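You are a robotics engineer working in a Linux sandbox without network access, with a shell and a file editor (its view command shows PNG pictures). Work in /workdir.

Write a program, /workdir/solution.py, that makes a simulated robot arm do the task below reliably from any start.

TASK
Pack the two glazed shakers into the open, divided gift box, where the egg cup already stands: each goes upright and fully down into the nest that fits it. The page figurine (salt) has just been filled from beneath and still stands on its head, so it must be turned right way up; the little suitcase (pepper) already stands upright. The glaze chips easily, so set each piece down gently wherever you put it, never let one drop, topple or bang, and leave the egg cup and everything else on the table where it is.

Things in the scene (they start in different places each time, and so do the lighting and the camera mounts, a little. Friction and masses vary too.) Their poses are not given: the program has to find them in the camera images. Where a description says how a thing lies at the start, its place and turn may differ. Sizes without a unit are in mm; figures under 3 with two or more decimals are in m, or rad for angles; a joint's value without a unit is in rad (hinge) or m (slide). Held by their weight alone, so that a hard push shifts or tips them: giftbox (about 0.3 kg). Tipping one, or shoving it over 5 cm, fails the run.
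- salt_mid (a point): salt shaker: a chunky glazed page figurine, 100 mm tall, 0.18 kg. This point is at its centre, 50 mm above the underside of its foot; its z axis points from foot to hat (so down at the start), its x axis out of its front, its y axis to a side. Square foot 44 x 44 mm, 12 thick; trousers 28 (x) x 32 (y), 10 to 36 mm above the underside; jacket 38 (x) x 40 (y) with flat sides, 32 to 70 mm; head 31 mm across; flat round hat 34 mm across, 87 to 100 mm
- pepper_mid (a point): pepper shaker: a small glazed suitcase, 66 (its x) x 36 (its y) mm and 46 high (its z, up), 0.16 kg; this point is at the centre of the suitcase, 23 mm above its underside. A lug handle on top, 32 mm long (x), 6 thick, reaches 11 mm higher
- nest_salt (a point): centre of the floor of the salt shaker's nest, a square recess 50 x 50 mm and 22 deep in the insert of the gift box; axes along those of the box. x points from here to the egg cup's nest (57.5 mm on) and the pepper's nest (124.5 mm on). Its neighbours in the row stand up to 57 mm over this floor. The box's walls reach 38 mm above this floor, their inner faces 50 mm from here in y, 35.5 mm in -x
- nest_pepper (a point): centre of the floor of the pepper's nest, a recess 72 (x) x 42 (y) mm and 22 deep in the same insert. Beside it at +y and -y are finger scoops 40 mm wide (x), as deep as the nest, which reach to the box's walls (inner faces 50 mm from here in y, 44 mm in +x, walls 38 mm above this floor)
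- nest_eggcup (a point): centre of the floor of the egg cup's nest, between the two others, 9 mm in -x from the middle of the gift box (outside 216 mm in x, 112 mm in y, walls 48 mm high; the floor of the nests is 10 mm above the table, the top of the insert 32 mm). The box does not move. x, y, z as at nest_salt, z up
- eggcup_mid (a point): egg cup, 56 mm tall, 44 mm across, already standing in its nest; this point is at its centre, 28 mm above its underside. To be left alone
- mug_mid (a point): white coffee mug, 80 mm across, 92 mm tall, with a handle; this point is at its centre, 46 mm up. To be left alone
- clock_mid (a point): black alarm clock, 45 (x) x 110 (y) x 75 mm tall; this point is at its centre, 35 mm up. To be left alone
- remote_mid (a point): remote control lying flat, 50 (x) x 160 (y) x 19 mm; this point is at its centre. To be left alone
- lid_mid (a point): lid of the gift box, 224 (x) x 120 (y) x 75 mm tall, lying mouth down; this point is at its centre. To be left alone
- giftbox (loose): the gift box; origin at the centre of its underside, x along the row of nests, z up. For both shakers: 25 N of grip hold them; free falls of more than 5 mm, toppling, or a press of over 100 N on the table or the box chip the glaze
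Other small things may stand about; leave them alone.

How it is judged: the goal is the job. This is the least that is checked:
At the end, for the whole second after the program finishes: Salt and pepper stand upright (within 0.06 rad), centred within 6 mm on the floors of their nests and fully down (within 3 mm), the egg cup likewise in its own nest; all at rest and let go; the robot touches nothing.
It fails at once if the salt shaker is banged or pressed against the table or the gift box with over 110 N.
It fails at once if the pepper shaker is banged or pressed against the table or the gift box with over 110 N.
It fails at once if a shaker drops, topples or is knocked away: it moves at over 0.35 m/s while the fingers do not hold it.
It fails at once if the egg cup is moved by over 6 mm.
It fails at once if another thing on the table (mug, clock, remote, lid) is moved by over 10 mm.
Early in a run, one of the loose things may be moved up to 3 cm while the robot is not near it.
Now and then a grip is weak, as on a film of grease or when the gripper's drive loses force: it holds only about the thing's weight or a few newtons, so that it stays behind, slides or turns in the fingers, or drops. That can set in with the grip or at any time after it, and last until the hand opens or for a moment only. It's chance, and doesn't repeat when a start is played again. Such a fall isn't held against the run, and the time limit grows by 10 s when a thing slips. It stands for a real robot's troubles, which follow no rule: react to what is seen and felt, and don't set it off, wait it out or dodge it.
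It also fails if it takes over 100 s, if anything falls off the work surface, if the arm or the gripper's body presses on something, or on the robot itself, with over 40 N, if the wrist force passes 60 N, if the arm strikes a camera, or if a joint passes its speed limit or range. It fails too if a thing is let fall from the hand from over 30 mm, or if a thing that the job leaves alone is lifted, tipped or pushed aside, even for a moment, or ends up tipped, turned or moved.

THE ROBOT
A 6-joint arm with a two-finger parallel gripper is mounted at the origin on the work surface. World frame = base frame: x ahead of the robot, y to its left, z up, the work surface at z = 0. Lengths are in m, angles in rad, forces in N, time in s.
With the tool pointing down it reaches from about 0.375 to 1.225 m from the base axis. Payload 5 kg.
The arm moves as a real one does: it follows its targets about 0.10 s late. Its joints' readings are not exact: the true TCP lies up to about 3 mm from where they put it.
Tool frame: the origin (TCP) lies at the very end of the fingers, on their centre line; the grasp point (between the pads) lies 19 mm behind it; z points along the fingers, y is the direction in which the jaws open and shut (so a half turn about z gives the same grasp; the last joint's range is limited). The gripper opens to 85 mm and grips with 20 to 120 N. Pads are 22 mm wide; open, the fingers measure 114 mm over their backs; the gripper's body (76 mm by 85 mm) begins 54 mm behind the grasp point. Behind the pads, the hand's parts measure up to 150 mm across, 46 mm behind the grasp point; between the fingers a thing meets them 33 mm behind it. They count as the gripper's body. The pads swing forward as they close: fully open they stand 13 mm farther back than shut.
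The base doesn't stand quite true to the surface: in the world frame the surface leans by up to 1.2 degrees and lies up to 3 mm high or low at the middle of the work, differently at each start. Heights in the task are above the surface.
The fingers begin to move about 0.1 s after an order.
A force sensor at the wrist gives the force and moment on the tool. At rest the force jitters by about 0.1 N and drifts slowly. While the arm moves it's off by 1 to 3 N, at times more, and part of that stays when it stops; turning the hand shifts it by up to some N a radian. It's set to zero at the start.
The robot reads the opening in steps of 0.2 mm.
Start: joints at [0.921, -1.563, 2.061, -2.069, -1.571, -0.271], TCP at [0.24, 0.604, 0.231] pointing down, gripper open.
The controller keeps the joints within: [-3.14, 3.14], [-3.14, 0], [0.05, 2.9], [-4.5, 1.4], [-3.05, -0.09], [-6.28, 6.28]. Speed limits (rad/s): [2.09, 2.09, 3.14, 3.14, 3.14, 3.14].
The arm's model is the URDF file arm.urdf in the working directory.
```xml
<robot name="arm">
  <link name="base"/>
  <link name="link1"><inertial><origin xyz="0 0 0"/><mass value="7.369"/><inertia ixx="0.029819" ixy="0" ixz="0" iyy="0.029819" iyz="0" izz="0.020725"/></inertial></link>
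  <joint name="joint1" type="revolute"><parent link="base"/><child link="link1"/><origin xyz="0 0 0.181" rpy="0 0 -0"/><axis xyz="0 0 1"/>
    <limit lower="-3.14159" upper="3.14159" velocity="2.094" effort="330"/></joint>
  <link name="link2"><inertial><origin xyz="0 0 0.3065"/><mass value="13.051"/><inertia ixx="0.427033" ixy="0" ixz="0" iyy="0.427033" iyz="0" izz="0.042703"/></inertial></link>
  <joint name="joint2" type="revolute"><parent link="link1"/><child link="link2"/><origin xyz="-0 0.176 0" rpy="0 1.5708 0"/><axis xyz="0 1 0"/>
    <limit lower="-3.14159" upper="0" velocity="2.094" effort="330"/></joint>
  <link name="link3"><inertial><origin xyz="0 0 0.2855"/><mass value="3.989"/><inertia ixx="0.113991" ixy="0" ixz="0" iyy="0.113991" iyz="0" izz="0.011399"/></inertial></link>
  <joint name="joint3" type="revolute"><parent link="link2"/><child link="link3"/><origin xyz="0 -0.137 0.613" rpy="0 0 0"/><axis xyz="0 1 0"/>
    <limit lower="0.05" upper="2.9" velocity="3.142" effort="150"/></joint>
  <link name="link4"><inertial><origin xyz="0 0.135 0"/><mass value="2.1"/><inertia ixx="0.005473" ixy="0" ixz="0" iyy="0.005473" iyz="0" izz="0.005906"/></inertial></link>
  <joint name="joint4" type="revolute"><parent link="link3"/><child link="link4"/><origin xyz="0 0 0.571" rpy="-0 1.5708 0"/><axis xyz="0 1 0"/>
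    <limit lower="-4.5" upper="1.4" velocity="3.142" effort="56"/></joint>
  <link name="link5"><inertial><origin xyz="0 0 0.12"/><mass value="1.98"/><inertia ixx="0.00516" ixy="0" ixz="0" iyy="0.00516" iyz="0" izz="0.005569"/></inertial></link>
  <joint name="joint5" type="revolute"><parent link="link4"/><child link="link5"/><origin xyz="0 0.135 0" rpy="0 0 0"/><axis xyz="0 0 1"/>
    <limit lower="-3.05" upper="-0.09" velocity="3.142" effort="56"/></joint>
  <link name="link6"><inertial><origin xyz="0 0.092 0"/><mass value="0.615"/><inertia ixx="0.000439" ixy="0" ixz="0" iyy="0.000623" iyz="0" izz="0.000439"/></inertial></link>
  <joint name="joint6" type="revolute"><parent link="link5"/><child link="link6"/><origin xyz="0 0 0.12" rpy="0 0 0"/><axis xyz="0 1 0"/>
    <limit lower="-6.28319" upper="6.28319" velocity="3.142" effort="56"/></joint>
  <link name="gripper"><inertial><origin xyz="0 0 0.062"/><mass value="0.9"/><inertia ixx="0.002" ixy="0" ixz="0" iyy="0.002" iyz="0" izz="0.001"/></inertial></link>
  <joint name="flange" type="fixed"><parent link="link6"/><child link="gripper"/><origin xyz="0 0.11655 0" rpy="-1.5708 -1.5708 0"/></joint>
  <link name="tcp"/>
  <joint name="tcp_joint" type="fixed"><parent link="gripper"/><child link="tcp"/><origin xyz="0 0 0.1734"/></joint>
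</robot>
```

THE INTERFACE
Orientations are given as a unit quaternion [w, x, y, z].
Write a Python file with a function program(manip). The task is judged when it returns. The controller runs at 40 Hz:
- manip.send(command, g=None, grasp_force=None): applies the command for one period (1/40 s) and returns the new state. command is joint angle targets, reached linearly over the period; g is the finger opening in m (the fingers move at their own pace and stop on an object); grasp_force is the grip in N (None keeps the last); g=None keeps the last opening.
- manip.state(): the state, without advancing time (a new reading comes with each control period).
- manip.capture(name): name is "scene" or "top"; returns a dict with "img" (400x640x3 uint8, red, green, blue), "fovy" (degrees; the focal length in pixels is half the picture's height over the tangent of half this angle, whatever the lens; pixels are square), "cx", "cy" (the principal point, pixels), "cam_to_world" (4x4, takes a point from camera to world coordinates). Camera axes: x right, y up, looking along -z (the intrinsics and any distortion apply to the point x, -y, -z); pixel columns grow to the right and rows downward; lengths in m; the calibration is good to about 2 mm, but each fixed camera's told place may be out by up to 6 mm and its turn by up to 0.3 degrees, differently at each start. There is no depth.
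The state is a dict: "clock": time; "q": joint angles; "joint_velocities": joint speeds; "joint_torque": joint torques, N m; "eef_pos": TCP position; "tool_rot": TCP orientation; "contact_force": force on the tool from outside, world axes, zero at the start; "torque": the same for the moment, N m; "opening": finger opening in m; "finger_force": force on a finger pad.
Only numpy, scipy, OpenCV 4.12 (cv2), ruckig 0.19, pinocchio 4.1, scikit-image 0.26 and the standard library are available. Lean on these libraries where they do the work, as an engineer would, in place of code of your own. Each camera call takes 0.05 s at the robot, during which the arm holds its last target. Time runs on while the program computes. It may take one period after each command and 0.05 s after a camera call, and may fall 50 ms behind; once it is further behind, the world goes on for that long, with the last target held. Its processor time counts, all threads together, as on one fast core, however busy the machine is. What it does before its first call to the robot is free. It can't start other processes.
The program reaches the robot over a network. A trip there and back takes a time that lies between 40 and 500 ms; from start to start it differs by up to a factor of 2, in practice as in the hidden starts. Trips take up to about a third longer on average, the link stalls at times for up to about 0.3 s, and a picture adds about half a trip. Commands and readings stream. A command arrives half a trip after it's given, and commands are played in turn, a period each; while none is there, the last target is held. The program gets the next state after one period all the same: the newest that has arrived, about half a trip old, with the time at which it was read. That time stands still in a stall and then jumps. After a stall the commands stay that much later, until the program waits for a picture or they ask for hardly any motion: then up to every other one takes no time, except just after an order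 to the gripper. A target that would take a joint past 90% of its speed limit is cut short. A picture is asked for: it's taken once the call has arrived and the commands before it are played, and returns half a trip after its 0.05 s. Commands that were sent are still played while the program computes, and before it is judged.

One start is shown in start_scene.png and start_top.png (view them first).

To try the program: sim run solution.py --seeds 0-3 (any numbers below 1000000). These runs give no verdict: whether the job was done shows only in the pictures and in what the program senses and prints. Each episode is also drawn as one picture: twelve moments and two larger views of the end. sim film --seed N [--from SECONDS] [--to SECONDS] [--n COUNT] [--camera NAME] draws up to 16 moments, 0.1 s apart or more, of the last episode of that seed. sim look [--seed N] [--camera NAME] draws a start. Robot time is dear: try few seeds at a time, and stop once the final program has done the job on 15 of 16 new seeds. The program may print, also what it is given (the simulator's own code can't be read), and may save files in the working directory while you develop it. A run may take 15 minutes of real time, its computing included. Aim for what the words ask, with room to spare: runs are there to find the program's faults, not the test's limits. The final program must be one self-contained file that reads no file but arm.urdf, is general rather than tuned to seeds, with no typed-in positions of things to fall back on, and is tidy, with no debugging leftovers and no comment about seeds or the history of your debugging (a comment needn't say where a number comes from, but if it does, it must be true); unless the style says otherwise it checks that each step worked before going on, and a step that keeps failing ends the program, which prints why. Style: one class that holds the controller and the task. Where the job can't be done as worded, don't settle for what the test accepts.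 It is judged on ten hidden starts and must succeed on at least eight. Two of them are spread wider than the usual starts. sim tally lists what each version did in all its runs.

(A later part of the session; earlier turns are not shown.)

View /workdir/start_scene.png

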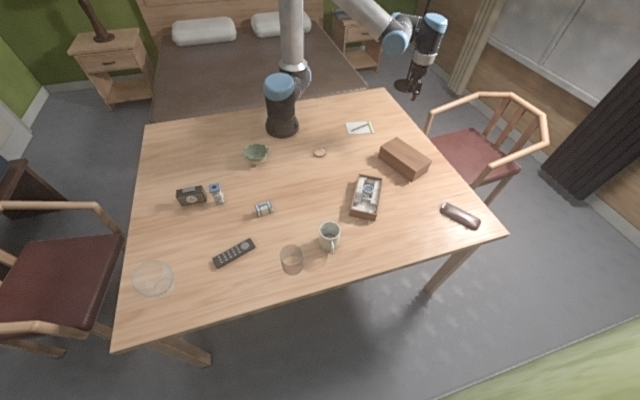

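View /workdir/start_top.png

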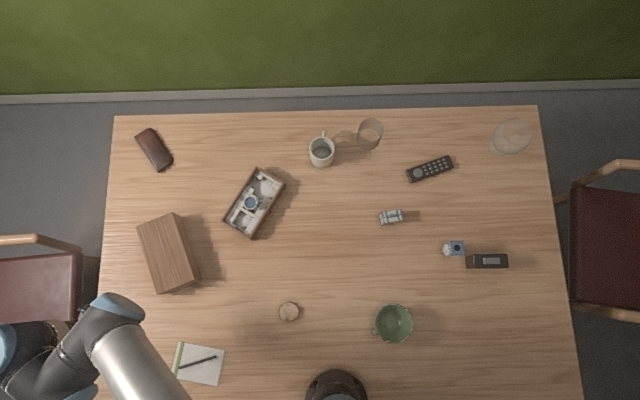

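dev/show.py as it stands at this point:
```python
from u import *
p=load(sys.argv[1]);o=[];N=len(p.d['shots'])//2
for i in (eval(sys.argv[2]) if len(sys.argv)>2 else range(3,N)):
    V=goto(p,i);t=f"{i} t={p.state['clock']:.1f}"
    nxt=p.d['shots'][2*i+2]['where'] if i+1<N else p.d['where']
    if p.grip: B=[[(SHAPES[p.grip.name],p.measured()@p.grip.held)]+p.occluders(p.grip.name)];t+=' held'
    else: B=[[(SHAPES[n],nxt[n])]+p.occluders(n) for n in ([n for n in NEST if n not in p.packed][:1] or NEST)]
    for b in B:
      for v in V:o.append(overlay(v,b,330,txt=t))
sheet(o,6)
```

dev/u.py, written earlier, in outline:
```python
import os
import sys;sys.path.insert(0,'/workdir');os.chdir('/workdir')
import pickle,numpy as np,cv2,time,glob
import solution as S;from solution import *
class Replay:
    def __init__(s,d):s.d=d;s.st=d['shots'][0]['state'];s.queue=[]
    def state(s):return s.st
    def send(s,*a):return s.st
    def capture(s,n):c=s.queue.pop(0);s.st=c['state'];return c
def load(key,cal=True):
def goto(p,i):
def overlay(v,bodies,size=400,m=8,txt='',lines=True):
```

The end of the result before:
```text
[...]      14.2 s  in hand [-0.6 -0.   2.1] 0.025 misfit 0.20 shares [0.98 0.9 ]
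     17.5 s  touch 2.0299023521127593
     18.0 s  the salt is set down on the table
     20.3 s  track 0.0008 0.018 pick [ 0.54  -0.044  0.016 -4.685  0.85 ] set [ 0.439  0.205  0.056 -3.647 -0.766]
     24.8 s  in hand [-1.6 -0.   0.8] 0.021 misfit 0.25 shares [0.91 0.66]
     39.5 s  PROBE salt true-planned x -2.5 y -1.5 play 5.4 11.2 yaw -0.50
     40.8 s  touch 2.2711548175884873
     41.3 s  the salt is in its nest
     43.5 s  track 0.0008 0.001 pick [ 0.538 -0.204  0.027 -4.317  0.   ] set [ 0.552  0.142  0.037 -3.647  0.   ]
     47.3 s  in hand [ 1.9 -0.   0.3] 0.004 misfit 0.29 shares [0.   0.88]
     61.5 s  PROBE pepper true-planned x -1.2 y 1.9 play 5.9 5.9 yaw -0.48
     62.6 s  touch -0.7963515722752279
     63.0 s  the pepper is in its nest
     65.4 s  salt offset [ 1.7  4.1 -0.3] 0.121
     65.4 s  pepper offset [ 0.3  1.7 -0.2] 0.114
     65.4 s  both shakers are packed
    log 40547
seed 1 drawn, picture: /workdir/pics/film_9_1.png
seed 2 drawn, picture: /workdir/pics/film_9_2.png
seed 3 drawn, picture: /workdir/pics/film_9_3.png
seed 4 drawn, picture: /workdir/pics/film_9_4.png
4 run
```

```bash
cd /workdir; python3 dev/show.py 34122 "range(7,22)"
```

View /tmp/z.png

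```text
Traceback (most recent call last):
  File "/workdir/dev/show.py", line 4, in <module>
    V=goto(p,i);t=f"{i} t={p.state['clock']:.1f}"
  File "/workdir/dev/u.py", line 21, in goto
    sh=p.d['shots'][2*i:2*i+2];p.manip.queue=list(sh);V=p.look();c=sh[0]
                                                        ~~~~~~^^
  File "/workdir/solution.py", line 745, in look
    shot = self.manip.capture(name)
  File "/workdir/dev/u.py", line 11, in capture
    def capture(s,n):c=s.queue.pop(0);s.st=c['state'];return c
                       ~~~~~~~~~~~^^^
IndexError: pop from empty list
```

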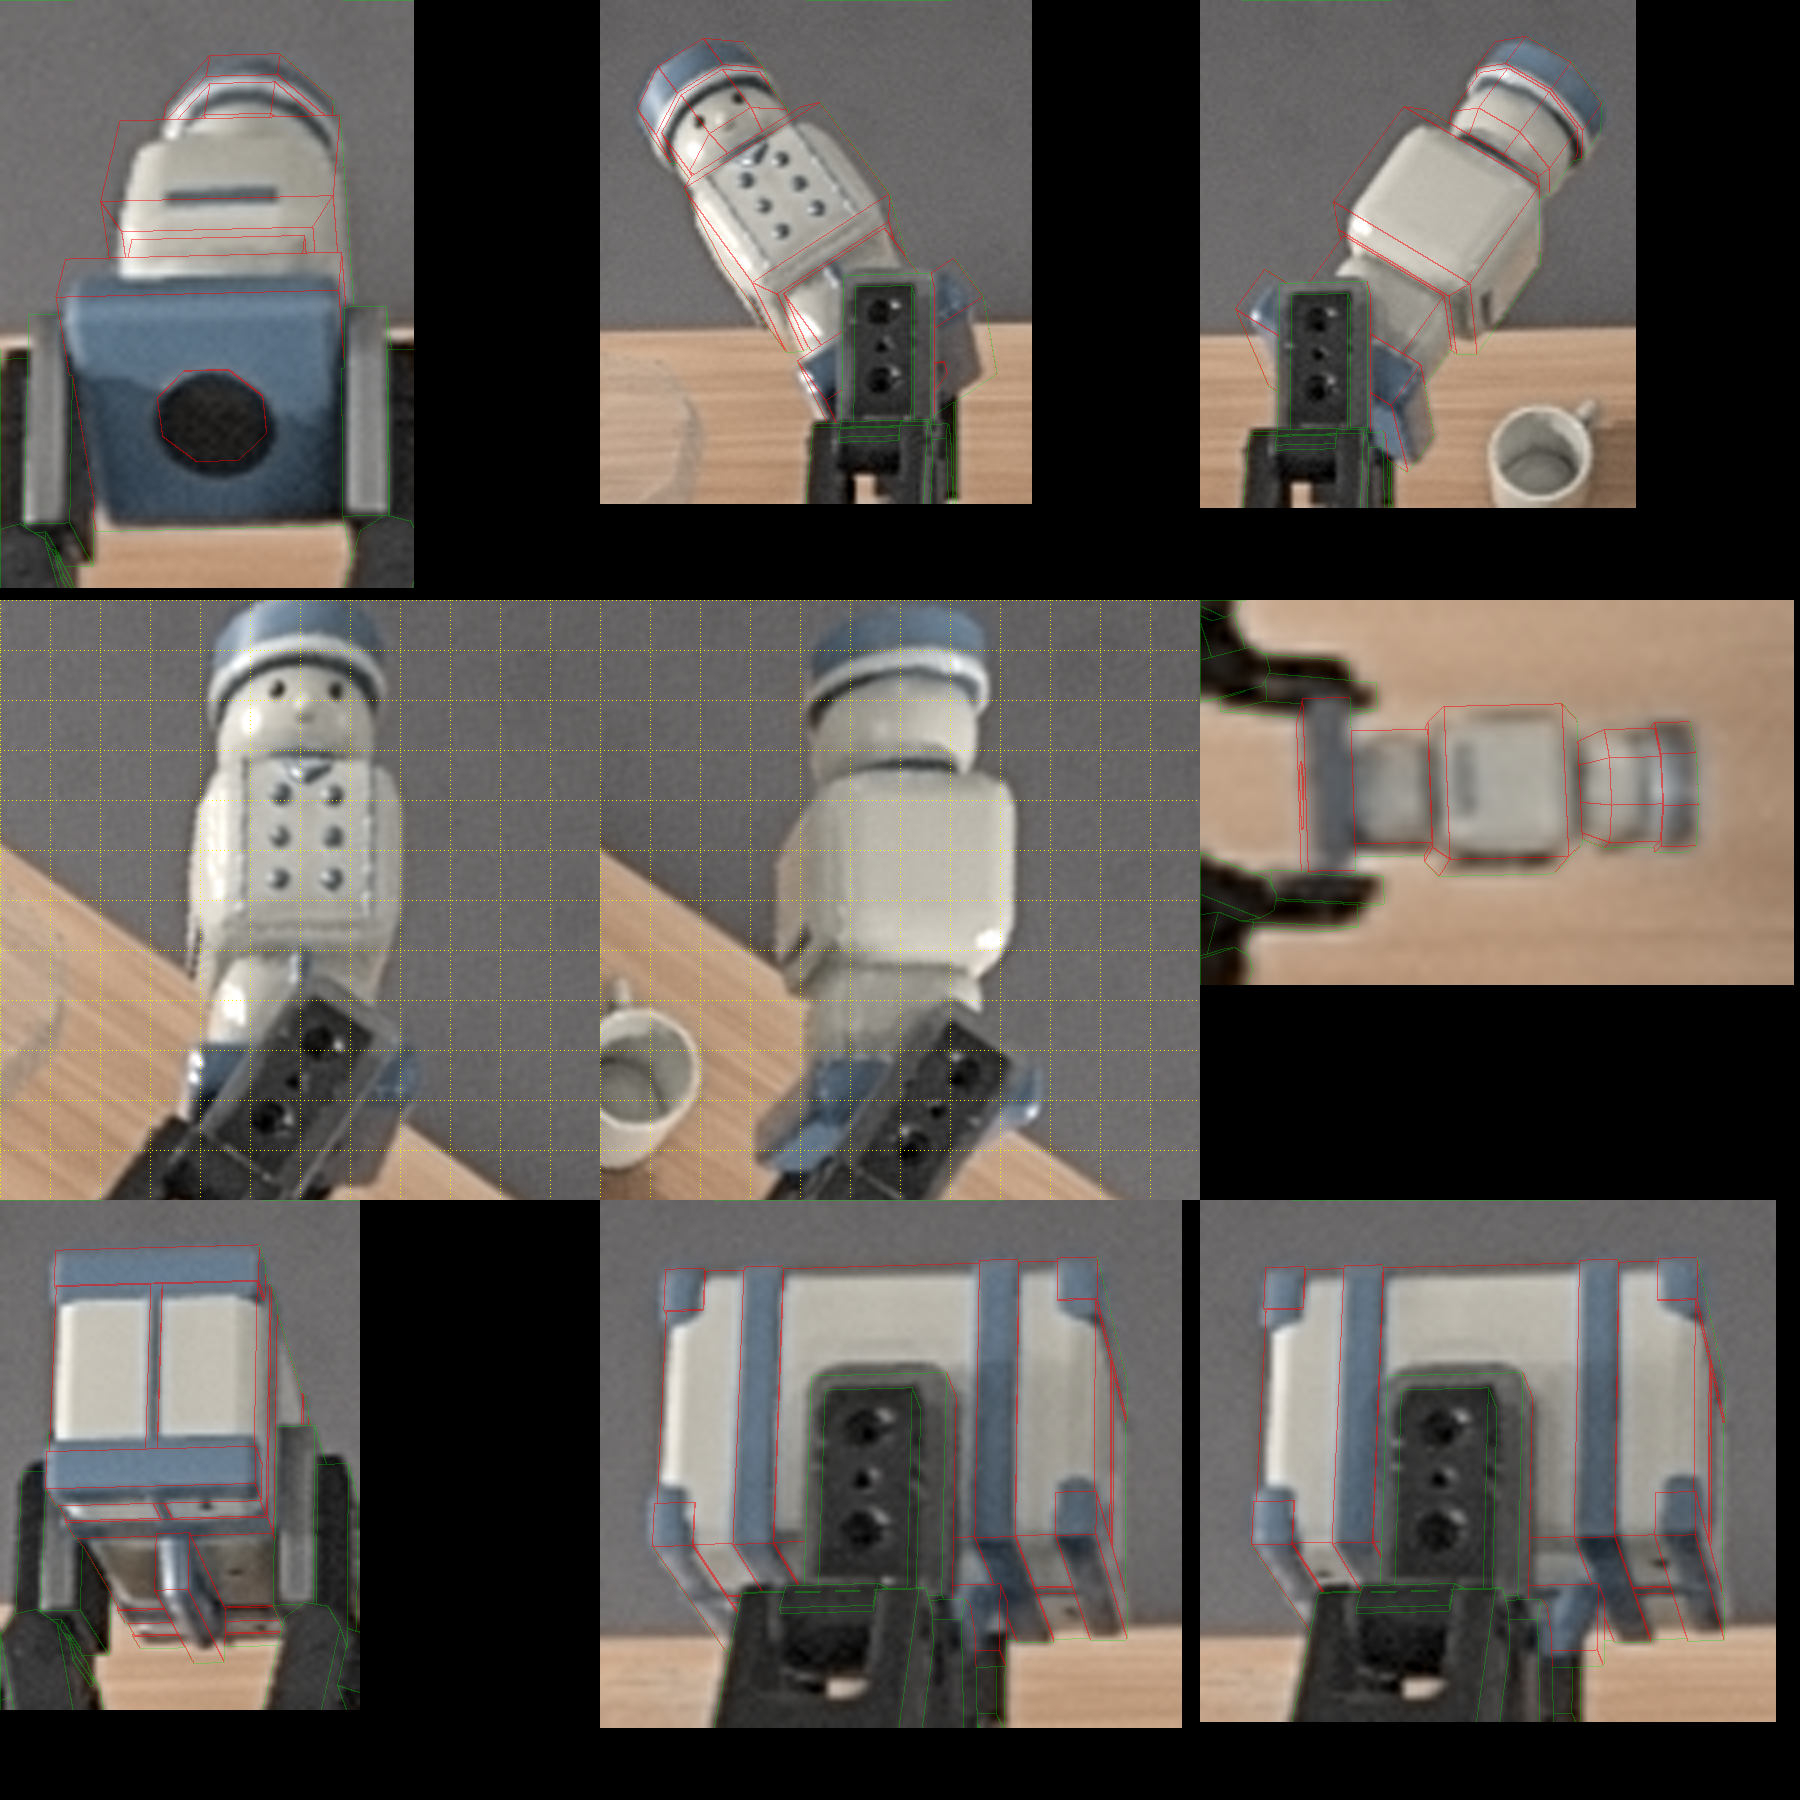

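```bash
cd /workdir; python3 dev/show.py 34122 "range(6,N)"
```

View /tmp/z.png

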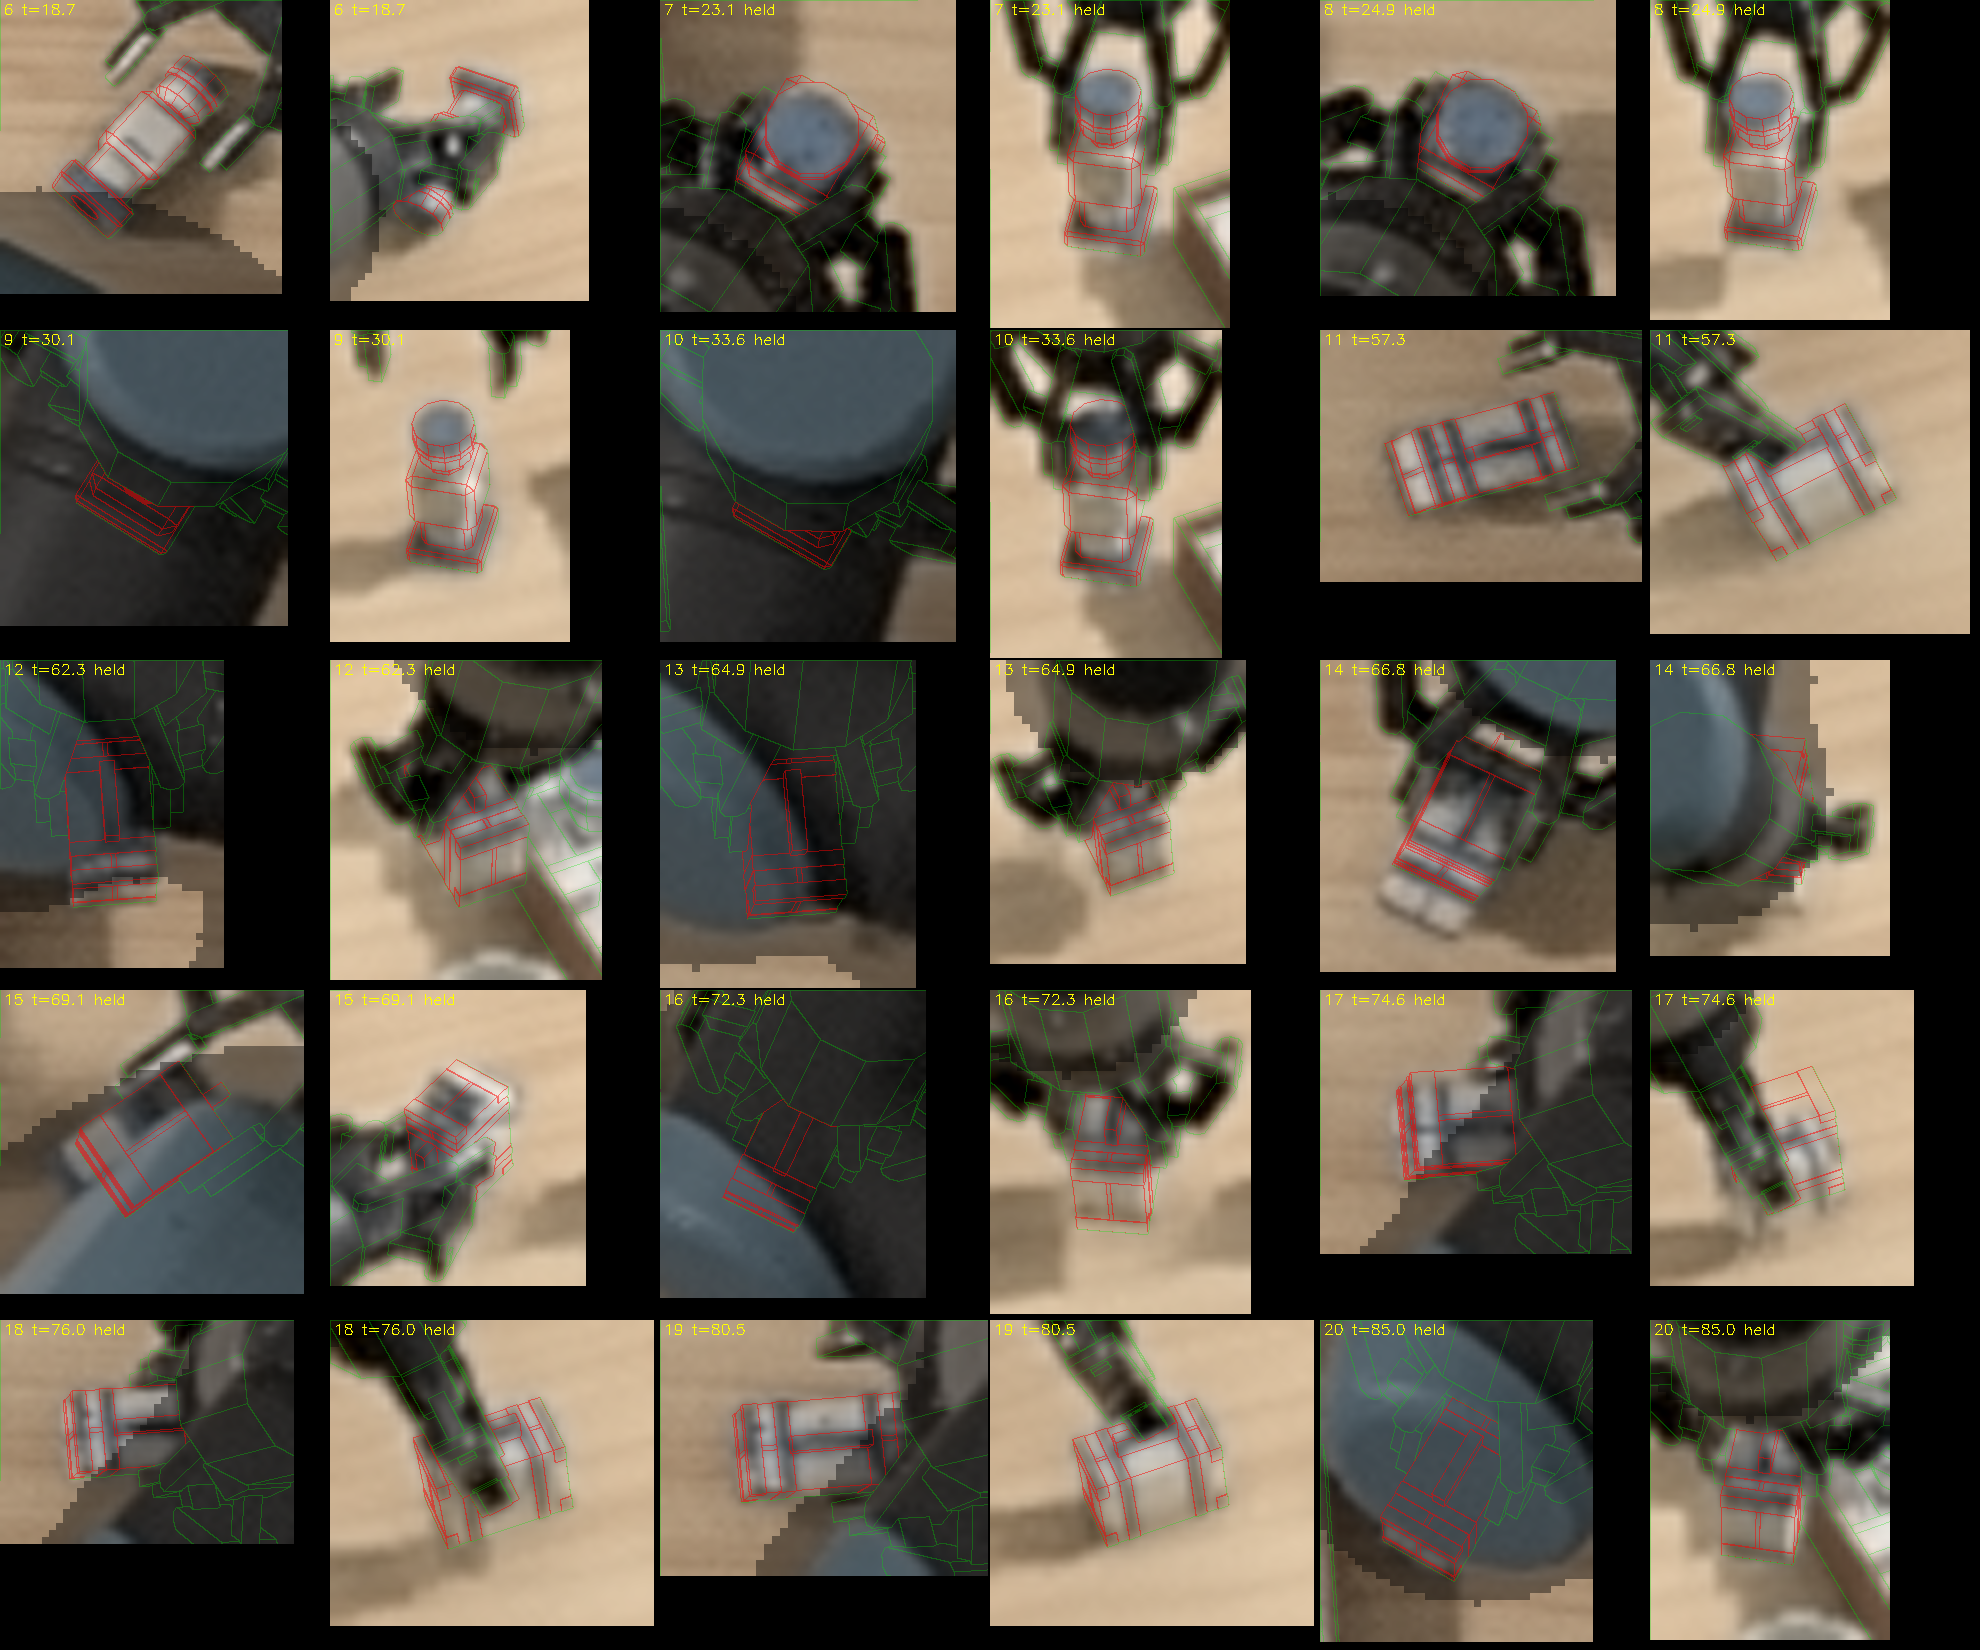

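```bash
cd /workdir; cat > dev/t9.py <<'E'
from u import *
from multiprocessing import Pool
def one(key):
    p=load(key);N=len(p.d['shots'])//2;out=[];first=goto(p,0)
    for i in range(1,N):
        V=goto(p,i);T0=p.measured()
        if T0[1,3]>.5: continue
        for v,b in zip(V,first):
            (hand,_),(base,_)=hand_bodies(p.state['opening'],T0);oth=p.bodies()+[(base,T0)]
            if p.grip: oth=oth+[(SHAPES[p.grip.name],T0@p.grip.held)]
            sh=visible_share(v,hand,T0,oth)
            if sh<.45: continue
            if i<3: v.backdrop=b.img
            T=refine([v],hand,T0,np.pad(0.005*v.T[:3,:2].T,((0,0),(0,3))),oth,12)
            out.append(dict(i=i,cam=v.name,q=np.array(p.state['q']),uv=project(v,T[:3,3])[0],d=(T-T0)[:3,3]@v.T[:3,:2]*1000,at=p.at,sh=sh,held=bool(p.grip)))
    return key,out
if __name__=='__main__':
  keys=sys.argv[1:]
  with Pool(4) as P:R=dict(P.map(one,keys))
  pickle.dump(R,open('/tmp/sight.pkl','wb'))
  for key,out in R.items():
    p=load(key);print(key)
    def res(x,sj):
        r=[]
        for o in out:
            c=p.cameras[o['cam']];k=0 if o['cam']=='top' else 6
            v=Record(T=np.linalg.solve(p.table,nudged(c.T,x[k:k+6]*([3e-3]*3+[2.5e-3]*3))),f=c.f,centre=c.centre)
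            uv,dep=project(v,p.fk(o['q']+x[12:]*sj)[:3,3]);r.append((o['uv']-uv)*dep/c.f*1000*[1,-1])
        return np.array(r)
    Rs=[]
    for sj in (0,.002):
        x=least_squares(lambda x:np.r_[res(x,sj).ravel()/.5,x],np.zeros(18),loss='soft_l1').x;Rs.append(res(x,sj));print(' sj',sj,'rms',Rs[-1].std().round(2),x[12:]*sj*1000)
    for o,a,b in zip(out,*Rs):print('  ',o['i'],o['cam'][0],'H' if o['held'] else ' ',o['at'].round(2),round(o['sh'],1),o['d'].round(1),a.round(1),b.round(1))
E
python3 dev/t9.py 34237 39882 59992 34122 40547
```

```text
34237
 sj 0 rms 0.33 [0. 0. 0. 0. 0. 0.]
 sj 0.002 rms 0.26 [-0.695  0.736  0.292 -0.721 -2.291  0.   ]
   1 t   [ 0.62  0.22  0.18 -2.94  0.9 ] 0.7 [0.2 0.2] [0.1 0.1] [-0. -0.]
   1 s   [ 0.62  0.22  0.18 -2.94  0.9 ] 1.0 [ 0.4 -0.3] [-0.   0.2] [0.  0.2]
   2 t   [ 0.62 -0.22  0.18 -3.34  0.9 ] 0.7 [ 0.1 -0.2] [-0.   0.4] [-0.2  0.3]
   2 s   [ 0.62 -0.22  0.18 -3.34  0.9 ] 1.0 [-0.1 -0.2] [-0.6  0.2] [-0.5  0.3]
   3 t   [ 0.61 -0.17  0.13 -2.63  0.7 ] 0.7 [ 0.5 -0.8] [ 0.4 -0.1] [ 0.5 -0.2]
   3 s   [ 0.61 -0.17  0.13 -2.63  0.7 ] 0.9 [ 0.6 -0.9] [ 0.1 -0.6] [-0.1 -0.5]
   4 s H [ 0.55 -0.08  0.05 -2.11 -0.83] 0.7 [ 1.4 -0.5] [ 0.8 -0.2] [ 0.7 -0.1]
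   5 t   [ 0.54 -0.11  0.07 -2.11  0.85] 0.8 [-0.3 -0.8] [-0.2 -0.3] [ 0.1 -0.1]
   5 s   [ 0.54 -0.11  0.07 -2.11  0.85] 0.9 [ 1.3 -0.1] [0.7 0.2] [0.2 0.2]
   6 t   [ 0.54 -0.1   0.07 -2.19  0.85] 0.8 [-0.4 -0.8] [-0.3 -0.3] [-0.1 -0.1]
   6 s   [ 0.54 -0.1   0.07 -2.19  0.85] 0.9 [ 1.6 -0.1] [1.  0.2] [0.6 0.1]
   7 t H [ 0.53  0.03  0.13 -1.18 -0.77] 0.7 [0.1 0.1] [0.1 0.4] [0.  0.2]
   7 s H [ 0.53  0.03  0.13 -1.18 -0.77] 0.9 [ 0.2 -0.3] [-0.4  0.1] [-0.3 -0.2]
   8 t H [ 0.51 -0.03  0.08 -1.18 -0.78] 0.7 [-0.1 -0.4] [ 0. -0.] [-0.2 -0.1]
   8 s H [ 0.51 -0.03  0.08 -1.18 -0.78] 0.9 [ 0.5 -0. ] [-0.2  0.3] [-0.1 -0. ]
   9 s   [ 0.51 -0.02  0.13 -1.18 -0.  ] 0.7 [ 0.4 -0.2] [-0.2  0.2] [-0.   0.2]
   10 s H [ 0.53  0.04  0.14 -1.18  0.  ] 0.7 [ 0.4 -0.3] [-0.1  0.1] [0.  0.1]
   11 s   [ 0.49 -0.32  0.09 -2.72  0.  ] 0.7 [ 1.  -0.3] [ 0.1 -0.1] [ 0.  -0.1]
   12 s H [ 0.63 -0.03  0.11 -3.72  0.  ] 0.7 [ 0.1 -0.4] [-0.4 -0. ] [-0.2  0. ]
   14 s   [ 0.6   0.13  0.14 -3.84  0.  ] 0.7 [ 0.3 -0.6] [-0.2 -0.2] [-0.1 -0.1]
   15 s H [ 0.65  0.23  0.14 -3.72 -0.1 ] 0.7 [ 0.5 -0.8] [ 0.1 -0.3] [ 0.1 -0.2]
   16 s H [ 0.69  0.27  0.08 -3.72  0.06] 0.7 [ 0.7 -0.3] [0.3 0.2] [0.2 0.3]
   17 s   [ 0.69  0.27  0.13 -3.72  0.  ] 0.7 [-0.1 -0.7] [-0.5 -0.1] [-0.6 -0. ]
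   18 s H [ 0.65  0.23  0.14 -3.72 -0.  ] 0.7 [ 0.6 -1.1] [ 0.2 -0.6] [ 0.1 -0.5]
39882
 sj 0 rms 0.37 [0. 0. 0. 0. 0. 0.]
 sj 0.002 rms 0.32 [ 0.523 -1.208 -0.073  0.666 -1.482  0.   ]
   1 t   [ 0.62  0.22  0.18 -2.94  0.9 ] 0.7 [-0.  -0.3] [ 0.2 -0. ] [ 0.1 -0.1]
   1 s   [ 0.62  0.22  0.18 -2.94  0.9 ] 1.0 [-0.3  0.4] [-0.5 -0.4] [-0.5 -0.3]
   2 t   [ 0.62 -0.22  0.18 -3.34  0.9 ] 0.7 [-0.1 -0.5] [ 0.3 -0.1] [ 0.2 -0.2]
   2 s   [ 0.62 -0.22  0.18 -3.34  0.9 ] 1.0 [0.1 0.6] [-0.8  0.3] [-0.7  0.4]
   3 t   [ 0.57 -0.31  0.13 -2.74  0.7 ] 0.7 [-0.5 -0.2] [-0.   0.1] [0.  0.1]
   3 s   [ 0.57 -0.31  0.13 -2.74  0.7 ] 1.0 [ 1.6 -0.4] [ 0.5 -0.5] [ 0.4 -0.4]
   4 s H [ 0.55 -0.04  0.1  -2.22 -0.83] 0.7 [1.1 0.3] [ 0.4 -0.1] [ 0.5 -0.1]
   5 t   [ 0.53 -0.06  0.07 -2.22  0.85] 0.8 [-0.9 -0.3] [-0.5 -0. ] [-0.4  0.1]
   5 s   [ 0.53 -0.06  0.07 -2.22  0.85] 0.9 [ 0.6 -0.1] [-0.1 -0.4] [-0.2 -0.2]
   6 s H [ 0.62  0.08  0.13 -2.6  -0.77] 0.5 [0.8 1.1] [0.3 0.5] [0.3 0.3]
   7 s   [ 0.67 -0.22  0.09 -1.51 -0.3 ] 0.6 [0.7 0.7] [-0.3  0.2] [-0.2  0.1]
   8 s H [ 0.73  0.15  0.11 -2.6  -0.3 ] 0.5 [0.7 1.3] [0.2 0.4] [0.2 0.2]
59992
 sj 0 rms 0.6 [0. 0. 0. 0. 0. 0.]
 sj 0.002 rms 0.56 [ 0.227  0.605 -0.542  0.459 -1.079  0.   ]
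   1 t   [ 0.62  0.22  0.18 -2.94  0.9 ] 0.7 [0.1 0.1] [0.3 0.1] [0.3 0. ]
   1 s   [ 0.62  0.22  0.18 -2.94  0.9 ] 1.0 [-0.3  0.6] [-0.1 -0.1] [-0.1 -0. ]
   2 t   [ 0.62 -0.22  0.18 -3.34  0.9 ] 0.7 [ 0.1 -0. ] [0.  0.2] [0.  0.2]
   2 s   [ 0.62 -0.22  0.18 -3.34  0.9 ] 1.0 [0.2 0.5] [-0.7 -0.2] [-0.6 -0. ]
   3 t   [ 0.6  -0.06  0.13 -4.44  0.7 ] 0.7 [-0.2  0.1] [-0.1  0.2] [0.  0.1]
   3 s   [ 0.6  -0.06  0.13 -4.44  0.7 ] 0.9 [0.8 0.9] [0.3 0.1] [0.2 0.1]
   4 t H [ 0.54 -0.08  0.1  -4.44 -0.83] 0.8 [-0.5 -0.4] [-0.4 -0.2] [-0.4 -0.1]
   4 s H [ 0.54 -0.08  0.1  -4.44 -0.83] 0.7 [-0.5  0.5] [-1.1 -0.3] [-1.1 -0.4]
   5 t   [ 0.53 -0.05  0.07 -4.44  0.85] 0.7 [-0.  -0.2] [0.1 0. ] [ 0.2 -0.1]
   5 s   [ 0.53 -0.05  0.07 -4.44  0.85] 0.9 [1.5 0.9] [1.  0.1] [0.9 0. ]
   6 t H [ 0.37  0.1   0.13 -4.23 -0.77] 0.6 [-0.4 -0.6] [-0.1 -0.3] [-0.2 -0.2]
   6 s H [ 0.37  0.1   0.13 -4.23 -0.77] 0.5 [-2.4  0.7] [-2.6  0.1] [-2.5  0. ]
   7 s   [ 0.54 -0.3   0.09 -4.13  0.  ] 0.6 [1.5 1.2] [0.3 0.4] [0.2 0.4]
   8 s   [ 0.55 -0.27  0.09 -4.15  0.  ] 0.6 [1.4 0.8] [0.3 0. ] [ 0.3 -0. ]
   9 s H [ 0.48  0.04  0.11 -3.63  0.  ] 0.7 [0.6 0.7] [ 0.3 -0. ] [ 0.4 -0. ]
34122
 sj 0 rms 0.54 [0. 0. 0. 0. 0. 0.]
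 sj 0.002 rms 0.49 [ 0.588  1.833 -0.727 -1.684 -0.039 -0.   ]
   1 t   [ 0.62  0.22  0.18 -2.94  0.9 ] 0.7 [ 0.  -0.1] [0.1 0.1] [0.2 0.2]
   1 s   [ 0.62  0.22  0.18 -2.94  0.9 ] 1.0 [-0.3  0.2] [-0.3 -0.1] [-0.4 -0.1]
   2 t   [ 0.62 -0.22  0.18 -3.34  0.9 ] 0.7 [ 0. -0.] [-0.2  0.4] [-0.3  0.5]
   2 s   [ 0.62 -0.22  0.18 -3.34  0.9 ] 1.0 [0.1 0.4] [0.3 0.2] [0.4 0.1]
   3 t   [ 0.7  -0.12  0.13 -3.38  0.7 ] 0.5 [ 0.1 -0.3] [-0.1  0.1] [-0.   0.2]
   3 s   [ 0.7  -0.12  0.13 -3.38  0.7 ] 1.0 [0.2 0.6] [0.3 0.4] [0.2 0.4]
   4 t   [ 0.67 -0.11  0.13 -3.35 -0.7 ] 0.8 [ 0.4 -0.3] [0.2 0.1] [0.3 0.1]
   5 t H [ 0.56 -0.11  0.1  -3.87  0.83] 0.7 [ 0.2 -0.6] [ 0.  -0.1] [ 0.1 -0.1]
   5 s H [ 0.56 -0.11  0.1  -3.87  0.83] 1.0 [0.2 0.3] [ 0.5 -0. ] [ 0.4 -0.2]
   6 t   [ 0.58 -0.13  0.07 -3.87 -1.  ] 0.9 [ 0.2 -1. ] [ 0.  -0.5] [ 0.  -0.4]
   6 s   [ 0.58 -0.13  0.07 -3.87 -1.  ] 0.5 [-0.6 -0.6] [-0.3 -0.9] [-0.3 -0.4]
   7 t H [ 0.53  0.02  0.13 -3.65  0.62] 0.6 [-0.1 -0.1] [-0.1  0.3] [-0.1  0.2]
   7 s H [ 0.53  0.02  0.13 -3.65  0.62] 1.0 [0.1 0.1] [ 0.3 -0.3] [ 0.1 -0.4]
   8 t H [ 0.52 -0.04  0.08 -3.65  0.63] 0.6 [ 0.2 -0.6] [ 0.1 -0. ] [ 0.1 -0.1]
   8 s H [ 0.52 -0.04  0.08 -3.65  0.63] 0.9 [0.3 0.4] [0.6 0.1] [ 0.6 -0.1]
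   9 s   [ 0.52 -0.04  0.13 -3.65  0.  ] 0.7 [-0.2  0.4] [0.1 0.1] [0.1 0.2]
   10 s H [ 0.53  0.02  0.14 -3.65 -0.  ] 0.7 [-0.3  0.8] [-0.2  0.4] [-0.2  0.5]
   11 s   [ 0.58 -0.43  0.09 -4.43 -0.3 ] 0.6 [-0.9 -0.6] [-0.2 -0.6] [-0.2 -0.4]
   15 t H [ 0.49 -0.03  0.07 -4.09 -1.28] 0.6 [ 0.  -1.1] [-0.  -0.5] [-0.1 -0.4]
   15 s H [ 0.49 -0.03  0.07 -4.09 -1.28] 0.7 [ 0.1 -1.1] [ 0.5 -1.5] [ 0.5 -1.1]
   16 s H [ 0.49 -0.03  0.06 -3.57 -0.27] 0.5 [-0.2  0.5] [0.2 0.1] [0.2 0.3]
   17 s H [ 0.5  -0.11  0.05 -4.62 -0.22] 0.6 [-1.9  1.8] [-1.4  1.4] [-1.2  1.5]
   18 s H [ 0.49 -0.11  0.06 -4.62 -0.22] 0.6 [-1.1  2. ] [-0.7  1.7] [-0.5  1.7]
   19 s   [ 0.49 -0.11  0.09 -4.62 -0.3 ] 0.6 [-0.7  0.4] [-0.3  0. ] [-0.1  0.1]
   20 s H [ 0.65  0.03  0.16 -3.65 -0.3 ] 0.5 [-0.  -0.6] [-0.  -0.9] [-0.1 -0.4]
40547
 sj 0 rms 0.6 [0. 0. 0. 0. 0. 0.]
 sj 0.002 rms 0.57 [ 0.343 -0.118 -0.244 -0.111 -1.554 -0.   ]
   1 t   [ 0.62  0.22  0.18 -2.94  0.9 ] 0.7 [ 0.5 -0.1] [0.4 0.2] [0.4 0.1]
   1 s   [ 0.62  0.22  0.18 -2.94  0.9 ] 1.0 [ 0.1 -0. ] [0.4 0. ] [0.3 0. ]
   2 t   [ 0.62 -0.22  0.18 -3.34  0.9 ] 0.7 [ 0.1 -0.7] [0.1 0.2] [0.1 0.1]
   2 s   [ 0.62 -0.22  0.18 -3.34  0.9 ] 1.0 [ 0.2 -0.4] [-0.4 -0.1] [-0.3 -0.1]
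   3 t   [ 0.43 -0.26  0.13 -3.15  0.7 ] 0.7 [-0.1 -1.1] [ 0.1 -0. ] [0.2 0. ]
   3 s   [ 0.43 -0.26  0.13 -3.15  0.7 ] 1.0 [ 0.8 -0.7] [ 0.2 -0.1] [ 0.2 -0.1]
   4 t   [ 0.42 -0.24  0.13 -3.11  0.7 ] 0.7 [-0.4 -0.9] [-0.1  0.1] [-0.1  0.1]
   4 s   [ 0.42 -0.24  0.13 -3.11  0.7 ] 1.0 [ 0.5 -0.5] [-0.   0.1] [-0.1  0.1]
   5 t H [ 0.48 -0.06  0.1  -4.16 -0.83] 0.8 [-0.2 -1.1] [-0.  -0.4] [-0.1 -0.3]
   5 s H [ 0.48 -0.06  0.1  -4.16 -0.83] 0.5 [-0.6 -0.8] [-0.8 -0.4] [-0.8 -0.4]
   6 t H [ 0.54 -0.07  0.1  -4.68 -0.87] 0.8 [-0.6 -0.9] [-0.5 -0.1] [-0.4  0. ]
   6 s H [ 0.54 -0.07  0.1  -4.68 -0.87] 0.8 [ 0.4 -0.2] [0.1 0. ] [ 0. -0.]
   7 t   [ 0.54 -0.04  0.07 -4.69  0.85] 0.7 [-0.  -0.5] [0.1 0.2] [ 0.2 -0.1]
   7 s   [ 0.54 -0.04  0.07 -4.69  0.85] 0.9 [ 1.  -0.1] [0.7 0.1] [0.6 0. ]
   8 t H [ 0.38  0.1   0.13 -4.25 -0.77] 0.6 [-0.5 -0.6] [-0.1 -0.1] [-0.3  0. ]
   8 s H [ 0.38  0.1   0.13 -4.25 -0.77] 0.5 [-3.2 -0.9] [-3.1 -0.5] [-3.  -0.4]
   9 s   [ 0.54 -0.2   0.09 -4.32  0.  ] 0.6 [1.  0.2] [0.4 0.6] [0.6 0.5]
   10 s H [ 0.5   0.04  0.11 -3.65  0.  ] 0.7 [ 0. -0.] [-0.   0.3] [0.  0.3]
```

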